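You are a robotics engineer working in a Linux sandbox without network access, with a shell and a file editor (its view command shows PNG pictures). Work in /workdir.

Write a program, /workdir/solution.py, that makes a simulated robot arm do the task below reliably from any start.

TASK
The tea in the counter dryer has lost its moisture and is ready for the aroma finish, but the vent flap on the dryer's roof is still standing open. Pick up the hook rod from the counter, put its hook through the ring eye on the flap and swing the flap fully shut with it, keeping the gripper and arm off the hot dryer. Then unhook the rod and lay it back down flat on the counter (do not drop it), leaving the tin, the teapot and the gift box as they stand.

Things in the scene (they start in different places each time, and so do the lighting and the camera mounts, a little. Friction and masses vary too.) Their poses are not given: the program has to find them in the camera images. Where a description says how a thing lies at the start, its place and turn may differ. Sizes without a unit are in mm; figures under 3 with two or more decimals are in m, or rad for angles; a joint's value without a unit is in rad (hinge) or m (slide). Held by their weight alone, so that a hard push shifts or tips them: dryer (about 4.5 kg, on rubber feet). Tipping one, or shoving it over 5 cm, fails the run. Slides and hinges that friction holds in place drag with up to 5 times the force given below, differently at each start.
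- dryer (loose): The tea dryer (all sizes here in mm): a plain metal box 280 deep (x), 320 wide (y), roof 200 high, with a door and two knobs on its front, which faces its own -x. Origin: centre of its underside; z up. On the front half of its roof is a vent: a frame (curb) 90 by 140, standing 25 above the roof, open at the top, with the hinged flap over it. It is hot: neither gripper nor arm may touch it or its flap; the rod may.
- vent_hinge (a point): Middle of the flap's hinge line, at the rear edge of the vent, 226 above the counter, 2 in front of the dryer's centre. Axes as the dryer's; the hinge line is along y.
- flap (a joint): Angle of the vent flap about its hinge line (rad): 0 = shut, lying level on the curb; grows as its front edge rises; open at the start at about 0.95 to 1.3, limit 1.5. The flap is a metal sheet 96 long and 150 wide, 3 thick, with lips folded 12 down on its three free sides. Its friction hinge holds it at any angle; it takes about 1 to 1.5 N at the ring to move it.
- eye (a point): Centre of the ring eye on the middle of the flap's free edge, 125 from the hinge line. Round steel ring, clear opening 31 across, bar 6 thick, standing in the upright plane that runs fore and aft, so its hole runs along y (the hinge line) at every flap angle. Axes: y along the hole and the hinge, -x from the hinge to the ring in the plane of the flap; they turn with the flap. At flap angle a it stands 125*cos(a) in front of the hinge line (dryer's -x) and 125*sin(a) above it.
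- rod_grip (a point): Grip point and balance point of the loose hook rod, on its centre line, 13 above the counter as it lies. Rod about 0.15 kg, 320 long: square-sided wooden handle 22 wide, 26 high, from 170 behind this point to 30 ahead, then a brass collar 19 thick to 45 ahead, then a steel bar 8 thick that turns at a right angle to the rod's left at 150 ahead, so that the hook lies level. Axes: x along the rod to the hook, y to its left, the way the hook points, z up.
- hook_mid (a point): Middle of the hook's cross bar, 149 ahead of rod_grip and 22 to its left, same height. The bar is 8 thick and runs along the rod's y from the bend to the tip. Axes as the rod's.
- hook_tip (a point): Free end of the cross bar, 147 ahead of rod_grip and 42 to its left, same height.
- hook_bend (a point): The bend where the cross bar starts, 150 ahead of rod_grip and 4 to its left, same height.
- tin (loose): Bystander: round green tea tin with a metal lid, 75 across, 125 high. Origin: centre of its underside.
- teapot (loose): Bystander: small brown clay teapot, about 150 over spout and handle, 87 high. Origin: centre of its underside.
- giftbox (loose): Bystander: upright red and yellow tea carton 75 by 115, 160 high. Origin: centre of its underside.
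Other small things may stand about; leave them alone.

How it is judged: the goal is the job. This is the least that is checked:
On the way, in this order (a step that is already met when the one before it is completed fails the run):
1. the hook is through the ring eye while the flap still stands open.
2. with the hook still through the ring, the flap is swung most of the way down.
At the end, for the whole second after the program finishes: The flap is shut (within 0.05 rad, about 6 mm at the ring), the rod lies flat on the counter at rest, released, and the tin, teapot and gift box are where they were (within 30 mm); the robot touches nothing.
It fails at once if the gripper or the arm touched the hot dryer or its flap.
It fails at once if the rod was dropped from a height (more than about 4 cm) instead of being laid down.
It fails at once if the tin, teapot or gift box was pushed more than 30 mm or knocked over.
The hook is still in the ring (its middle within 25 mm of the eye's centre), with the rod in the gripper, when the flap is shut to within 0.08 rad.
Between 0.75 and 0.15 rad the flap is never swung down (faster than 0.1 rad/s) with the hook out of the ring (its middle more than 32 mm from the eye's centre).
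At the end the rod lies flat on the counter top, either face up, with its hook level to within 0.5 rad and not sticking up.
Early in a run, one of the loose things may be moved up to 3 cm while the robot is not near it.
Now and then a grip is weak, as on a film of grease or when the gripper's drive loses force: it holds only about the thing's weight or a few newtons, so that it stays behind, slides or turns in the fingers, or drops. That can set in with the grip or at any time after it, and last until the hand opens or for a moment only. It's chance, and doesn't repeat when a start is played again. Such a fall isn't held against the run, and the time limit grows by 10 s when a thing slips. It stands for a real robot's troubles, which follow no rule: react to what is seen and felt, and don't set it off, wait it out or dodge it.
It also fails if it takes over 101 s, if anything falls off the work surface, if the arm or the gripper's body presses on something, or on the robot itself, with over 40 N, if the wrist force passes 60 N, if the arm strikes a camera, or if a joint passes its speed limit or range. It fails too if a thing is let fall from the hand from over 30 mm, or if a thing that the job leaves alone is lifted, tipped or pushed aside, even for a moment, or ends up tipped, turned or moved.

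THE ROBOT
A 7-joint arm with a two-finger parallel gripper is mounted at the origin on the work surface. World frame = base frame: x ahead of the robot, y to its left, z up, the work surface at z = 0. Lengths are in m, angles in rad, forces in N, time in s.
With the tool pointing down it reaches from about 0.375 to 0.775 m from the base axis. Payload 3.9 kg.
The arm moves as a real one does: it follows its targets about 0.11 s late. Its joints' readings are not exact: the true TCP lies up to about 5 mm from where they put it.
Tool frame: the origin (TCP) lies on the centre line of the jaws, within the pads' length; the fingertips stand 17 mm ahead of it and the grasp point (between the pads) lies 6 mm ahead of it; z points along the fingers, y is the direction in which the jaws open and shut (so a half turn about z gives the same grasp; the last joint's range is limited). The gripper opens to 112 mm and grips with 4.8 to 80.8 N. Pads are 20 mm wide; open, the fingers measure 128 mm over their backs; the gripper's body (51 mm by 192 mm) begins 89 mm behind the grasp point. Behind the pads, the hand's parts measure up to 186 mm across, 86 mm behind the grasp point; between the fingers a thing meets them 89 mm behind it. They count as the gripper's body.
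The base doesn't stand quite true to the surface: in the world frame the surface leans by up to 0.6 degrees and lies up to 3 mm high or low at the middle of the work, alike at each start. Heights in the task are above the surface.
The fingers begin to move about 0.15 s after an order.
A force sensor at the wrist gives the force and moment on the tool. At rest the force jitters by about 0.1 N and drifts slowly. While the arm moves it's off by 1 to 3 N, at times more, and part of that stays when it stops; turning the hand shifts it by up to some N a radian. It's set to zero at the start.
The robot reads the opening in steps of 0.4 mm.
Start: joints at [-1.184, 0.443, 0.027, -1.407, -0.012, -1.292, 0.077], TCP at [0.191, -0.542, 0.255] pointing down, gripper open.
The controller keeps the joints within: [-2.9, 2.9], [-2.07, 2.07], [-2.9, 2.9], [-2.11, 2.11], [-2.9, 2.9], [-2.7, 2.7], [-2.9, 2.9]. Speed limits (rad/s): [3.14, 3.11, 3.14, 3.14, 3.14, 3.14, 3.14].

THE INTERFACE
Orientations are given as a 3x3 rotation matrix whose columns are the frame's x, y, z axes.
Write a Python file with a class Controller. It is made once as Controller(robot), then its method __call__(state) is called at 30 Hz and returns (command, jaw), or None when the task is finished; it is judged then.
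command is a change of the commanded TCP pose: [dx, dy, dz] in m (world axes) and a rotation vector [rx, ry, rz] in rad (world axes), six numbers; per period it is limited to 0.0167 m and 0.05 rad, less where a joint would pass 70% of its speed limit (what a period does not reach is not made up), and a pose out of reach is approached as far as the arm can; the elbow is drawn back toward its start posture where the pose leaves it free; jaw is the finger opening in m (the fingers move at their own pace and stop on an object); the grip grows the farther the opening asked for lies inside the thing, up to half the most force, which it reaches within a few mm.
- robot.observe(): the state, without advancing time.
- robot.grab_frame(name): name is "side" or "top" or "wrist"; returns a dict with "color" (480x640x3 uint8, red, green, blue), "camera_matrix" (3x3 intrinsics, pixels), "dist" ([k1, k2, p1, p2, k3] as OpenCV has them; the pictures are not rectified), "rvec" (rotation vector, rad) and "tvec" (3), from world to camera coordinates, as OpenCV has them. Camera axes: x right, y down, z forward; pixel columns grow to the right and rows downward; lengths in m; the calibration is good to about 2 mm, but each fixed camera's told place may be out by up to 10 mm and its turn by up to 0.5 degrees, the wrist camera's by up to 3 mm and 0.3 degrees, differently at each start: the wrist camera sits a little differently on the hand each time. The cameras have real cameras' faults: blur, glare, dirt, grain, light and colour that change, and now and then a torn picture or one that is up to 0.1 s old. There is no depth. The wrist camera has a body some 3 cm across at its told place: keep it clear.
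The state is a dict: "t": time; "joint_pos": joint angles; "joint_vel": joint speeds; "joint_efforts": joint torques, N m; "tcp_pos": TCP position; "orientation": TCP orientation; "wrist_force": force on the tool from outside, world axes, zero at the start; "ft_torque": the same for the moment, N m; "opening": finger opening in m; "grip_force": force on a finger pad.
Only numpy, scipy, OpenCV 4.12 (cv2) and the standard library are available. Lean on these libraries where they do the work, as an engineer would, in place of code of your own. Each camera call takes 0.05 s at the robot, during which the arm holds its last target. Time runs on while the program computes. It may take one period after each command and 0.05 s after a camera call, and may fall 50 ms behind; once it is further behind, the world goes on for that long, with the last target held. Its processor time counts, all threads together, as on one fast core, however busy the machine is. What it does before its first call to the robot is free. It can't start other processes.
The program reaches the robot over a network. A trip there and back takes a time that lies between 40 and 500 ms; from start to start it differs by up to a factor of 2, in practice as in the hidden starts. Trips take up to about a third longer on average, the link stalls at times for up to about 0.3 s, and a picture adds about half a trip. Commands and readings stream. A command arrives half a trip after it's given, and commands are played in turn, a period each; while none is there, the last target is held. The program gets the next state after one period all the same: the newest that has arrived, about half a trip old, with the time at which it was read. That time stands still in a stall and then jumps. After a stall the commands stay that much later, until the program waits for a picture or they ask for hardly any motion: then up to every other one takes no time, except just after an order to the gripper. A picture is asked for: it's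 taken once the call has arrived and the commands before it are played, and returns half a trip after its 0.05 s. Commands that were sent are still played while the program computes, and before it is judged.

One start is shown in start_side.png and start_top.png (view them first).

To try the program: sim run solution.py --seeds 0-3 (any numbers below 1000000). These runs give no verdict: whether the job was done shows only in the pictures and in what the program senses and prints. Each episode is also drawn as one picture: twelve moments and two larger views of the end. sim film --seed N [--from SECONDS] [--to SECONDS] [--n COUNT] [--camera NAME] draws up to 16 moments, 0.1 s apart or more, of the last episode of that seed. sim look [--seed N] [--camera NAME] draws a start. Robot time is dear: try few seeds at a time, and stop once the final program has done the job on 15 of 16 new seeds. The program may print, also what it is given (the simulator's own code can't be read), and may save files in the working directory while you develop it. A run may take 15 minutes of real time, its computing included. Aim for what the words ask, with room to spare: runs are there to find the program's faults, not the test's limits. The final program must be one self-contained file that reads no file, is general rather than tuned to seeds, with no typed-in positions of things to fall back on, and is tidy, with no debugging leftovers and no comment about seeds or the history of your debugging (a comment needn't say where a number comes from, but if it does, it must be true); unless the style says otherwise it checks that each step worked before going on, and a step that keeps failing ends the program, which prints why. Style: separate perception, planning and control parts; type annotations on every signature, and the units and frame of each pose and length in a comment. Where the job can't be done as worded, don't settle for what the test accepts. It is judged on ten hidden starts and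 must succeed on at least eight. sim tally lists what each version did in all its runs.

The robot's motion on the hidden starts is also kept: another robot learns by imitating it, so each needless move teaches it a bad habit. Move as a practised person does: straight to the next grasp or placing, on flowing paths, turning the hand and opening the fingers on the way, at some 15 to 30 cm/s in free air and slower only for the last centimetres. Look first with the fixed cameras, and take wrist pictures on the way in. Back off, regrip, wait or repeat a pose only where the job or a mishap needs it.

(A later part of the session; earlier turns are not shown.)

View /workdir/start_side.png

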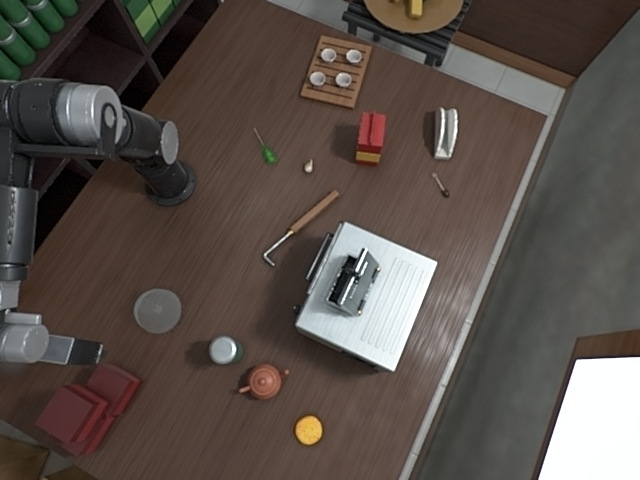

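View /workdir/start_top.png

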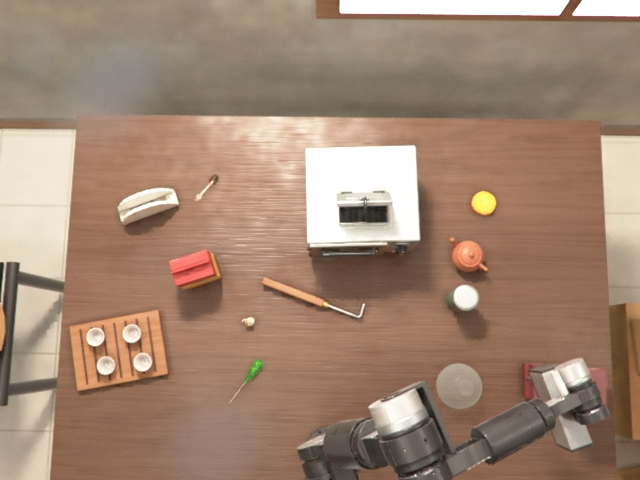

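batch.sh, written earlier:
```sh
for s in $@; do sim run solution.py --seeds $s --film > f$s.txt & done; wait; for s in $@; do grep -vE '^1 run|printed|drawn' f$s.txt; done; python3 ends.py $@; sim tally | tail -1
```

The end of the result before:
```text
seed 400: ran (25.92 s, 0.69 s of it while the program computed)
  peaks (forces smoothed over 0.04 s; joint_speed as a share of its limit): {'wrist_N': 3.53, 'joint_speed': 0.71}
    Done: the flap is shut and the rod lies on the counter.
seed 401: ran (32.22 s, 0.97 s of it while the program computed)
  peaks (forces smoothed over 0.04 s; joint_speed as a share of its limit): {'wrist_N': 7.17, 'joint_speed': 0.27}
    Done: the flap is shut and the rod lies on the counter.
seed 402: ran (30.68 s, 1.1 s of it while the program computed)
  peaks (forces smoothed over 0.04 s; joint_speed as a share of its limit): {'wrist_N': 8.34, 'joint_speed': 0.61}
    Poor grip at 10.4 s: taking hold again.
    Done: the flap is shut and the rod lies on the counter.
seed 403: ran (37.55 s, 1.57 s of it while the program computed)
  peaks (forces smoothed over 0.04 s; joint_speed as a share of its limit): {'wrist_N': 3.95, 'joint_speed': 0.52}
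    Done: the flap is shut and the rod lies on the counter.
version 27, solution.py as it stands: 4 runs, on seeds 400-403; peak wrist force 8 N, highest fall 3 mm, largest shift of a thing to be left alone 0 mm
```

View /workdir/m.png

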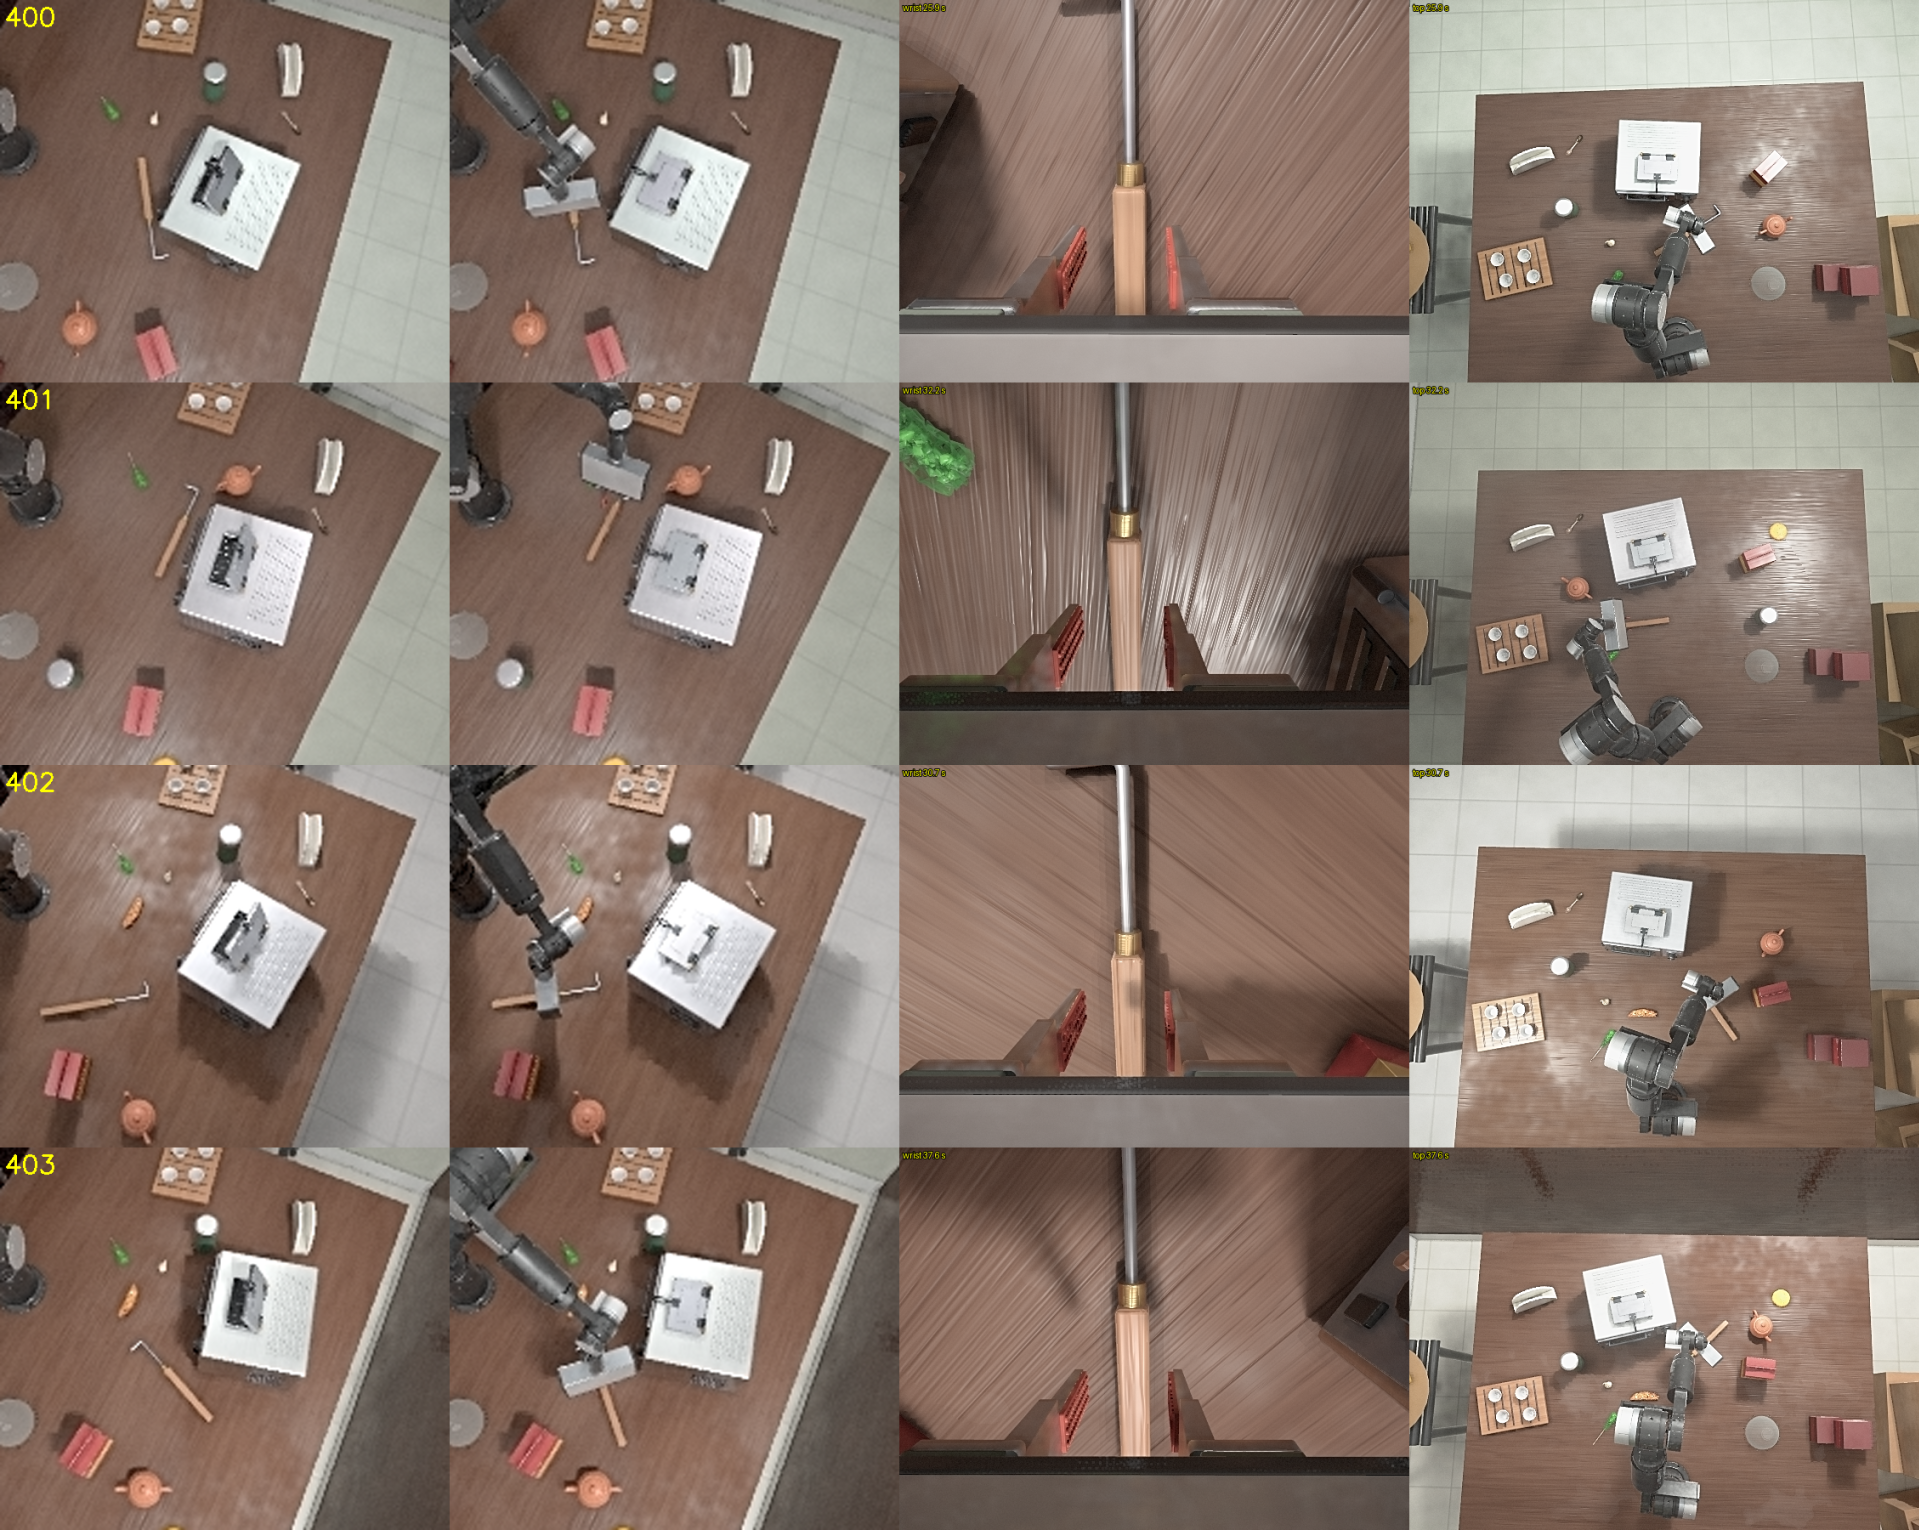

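```bash
cd /workdir && sim film --seed 403 --n 16 --camera top; sh batch.sh 404 405 406 407; cp $(ls -t pics/part_*_403.png | head -1) m2.png
```

View /workdir/m.png

View /workdir/m2.png

```text
picture: /workdir/pics/part_20_403.png
seed 404: ran (34.62 s, 1.73 s of it while the program computed)
  peaks (forces smoothed over 0.04 s; joint_speed as a share of its limit): {'wrist_N': 2.88, 'joint_speed': 0.61}
    Done: the flap is shut and the rod lies on the counter.
seed 405: ran (46.83 s, 1.52 s of it while the program computed)
  peaks (forces smoothed over 0.04 s; joint_speed as a share of its limit): {'wrist_N': 7.4, 'joint_speed': 0.68}
    Setback at 17.3 s: the rod has slipped in the fingers.
    Done: the flap is shut and the rod lies on the counter.
seed 406: ran (25.32 s, 1.12 s of it while the program computed)
  peaks (forces smoothed over 0.04 s; joint_speed as a share of its limit): {'wrist_N': 4.01, 'joint_speed': 0.68}
    Done: the flap is shut and the rod lies on the counter.
seed 407: ran (26.35 s, 1.12 s of it while the program computed)
  peaks (forces smoothed over 0.04 s; joint_speed as a share of its limit): {'wrist_N': 10.52, 'joint_speed': 0.41}
    Done: the flap is shut and the rod lies on the counter.
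version 27, solution.py as it stands: 8 runs, on seeds 400-407; peak wrist force 10 N, highest fall 4 mm, largest shift of a thing to be left alone 0 mm
```

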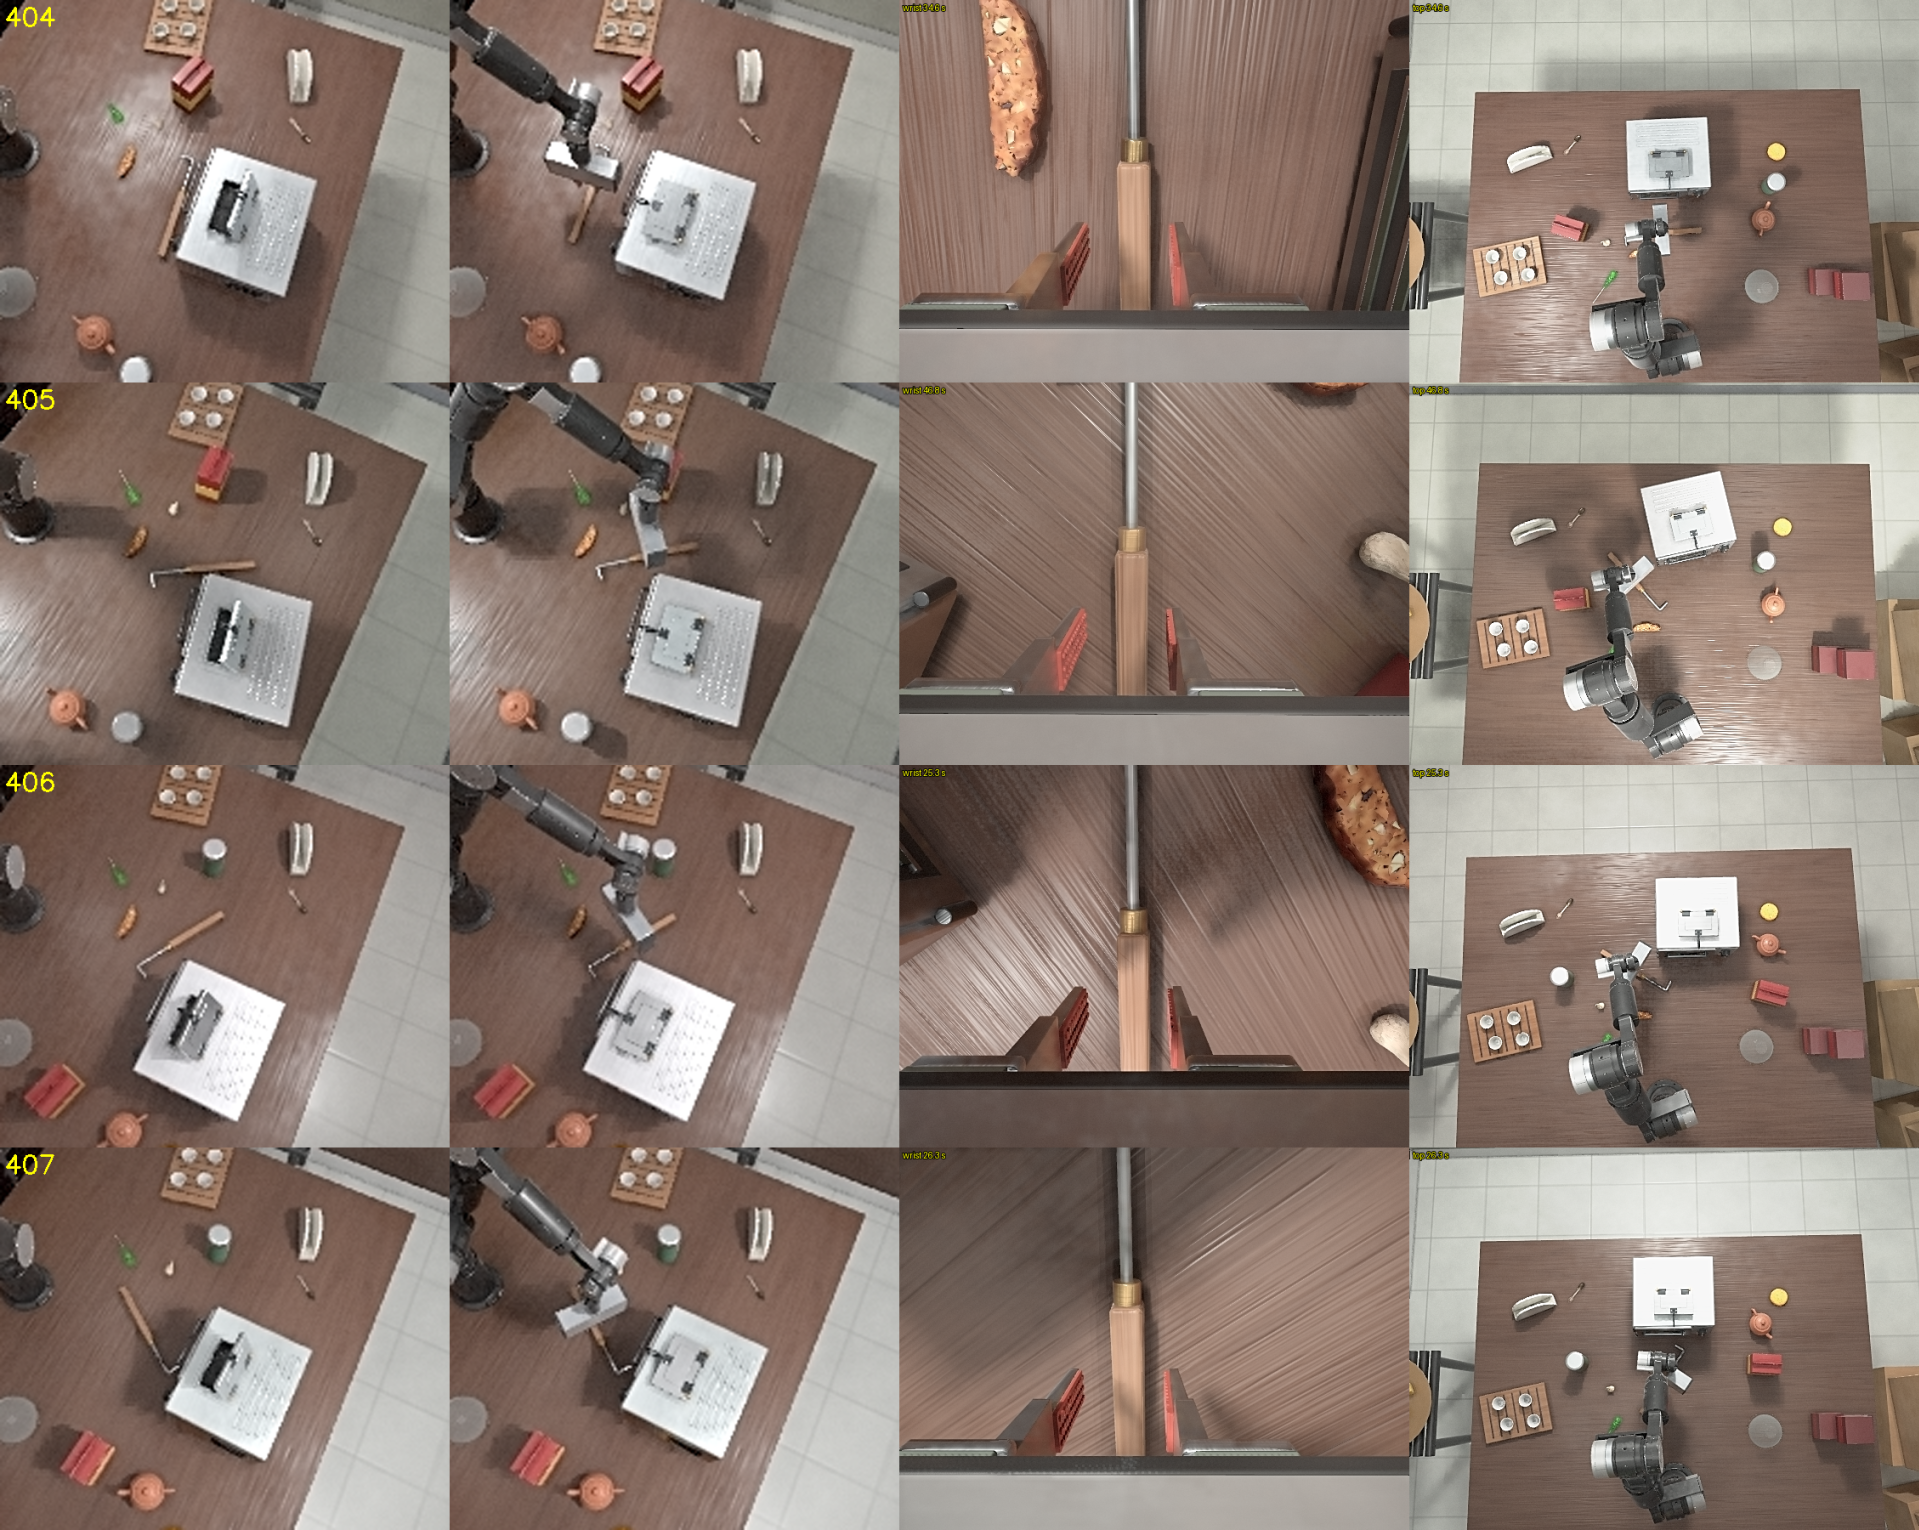

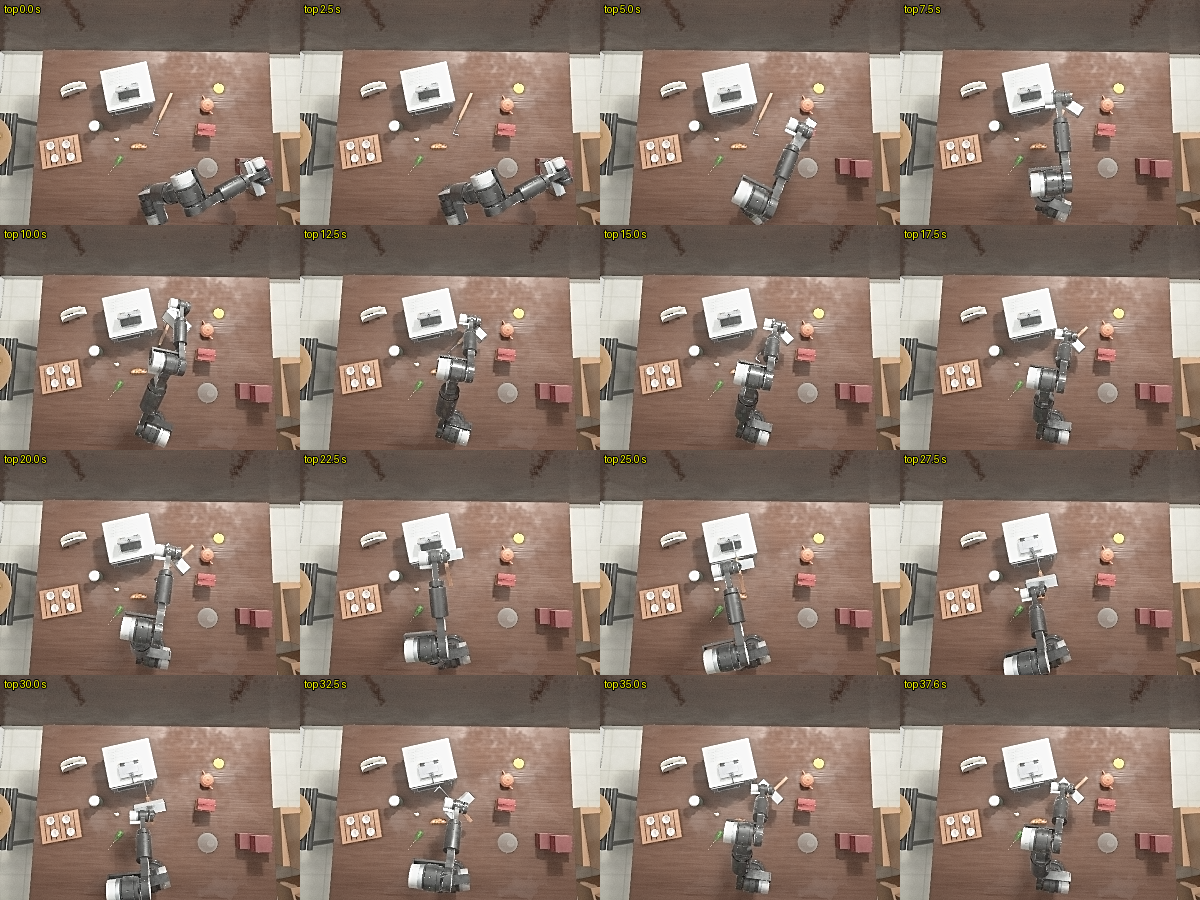

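```bash
cd /workdir && sim film --seed 405 --from 10 --to 18 --n 12 --camera wrist; cp $(ls -t pics/part_*_405.png | head -1) m2.png; sh batch.sh 408 409 410 411
```

View /workdir/m2.png

View /workdir/m.png

```text
picture: /workdir/pics/part_21_405.png
seed 408: ran (27.68 s, 0.98 s of it while the program computed)
  peaks (forces smoothed over 0.04 s; joint_speed as a share of its limit): {'wrist_N': 15.71, 'joint_speed': 0.47}
    Done: the flap is shut and the rod lies on the counter.
seed 409: ran (48.42 s, 1.34 s of it while the program computed)
  peaks (forces smoothed over 0.04 s; joint_speed as a share of its limit): {'wrist_N': 11.27, 'joint_speed': 0.49}
    Setback at 21.6 s: the flap was not felt to reach its stop.
    Done: the flap is shut and the rod lies on the counter.
seed 410: ran (26.8 s, 0.88 s of it while the program computed)
  peaks (forces smoothed over 0.04 s; joint_speed as a share of its limit): {'wrist_N': 3.33, 'joint_speed': 0.23}
    Done: the flap is shut and the rod lies on the counter.
seed 411: ran (24.67 s, 1.01 s of it while the program computed)
  peaks (forces smoothed over 0.04 s; joint_speed as a share of its limit): {'wrist_N': 6.14, 'joint_speed': 0.33}
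    Done: the flap is shut and the rod lies on the counter.
version 27, solution.py as it stands: 12 runs, on seeds 400-411; peak wrist force 16 N, highest fall 4 mm, largest shift of a thing to be left alone 0 mm
```

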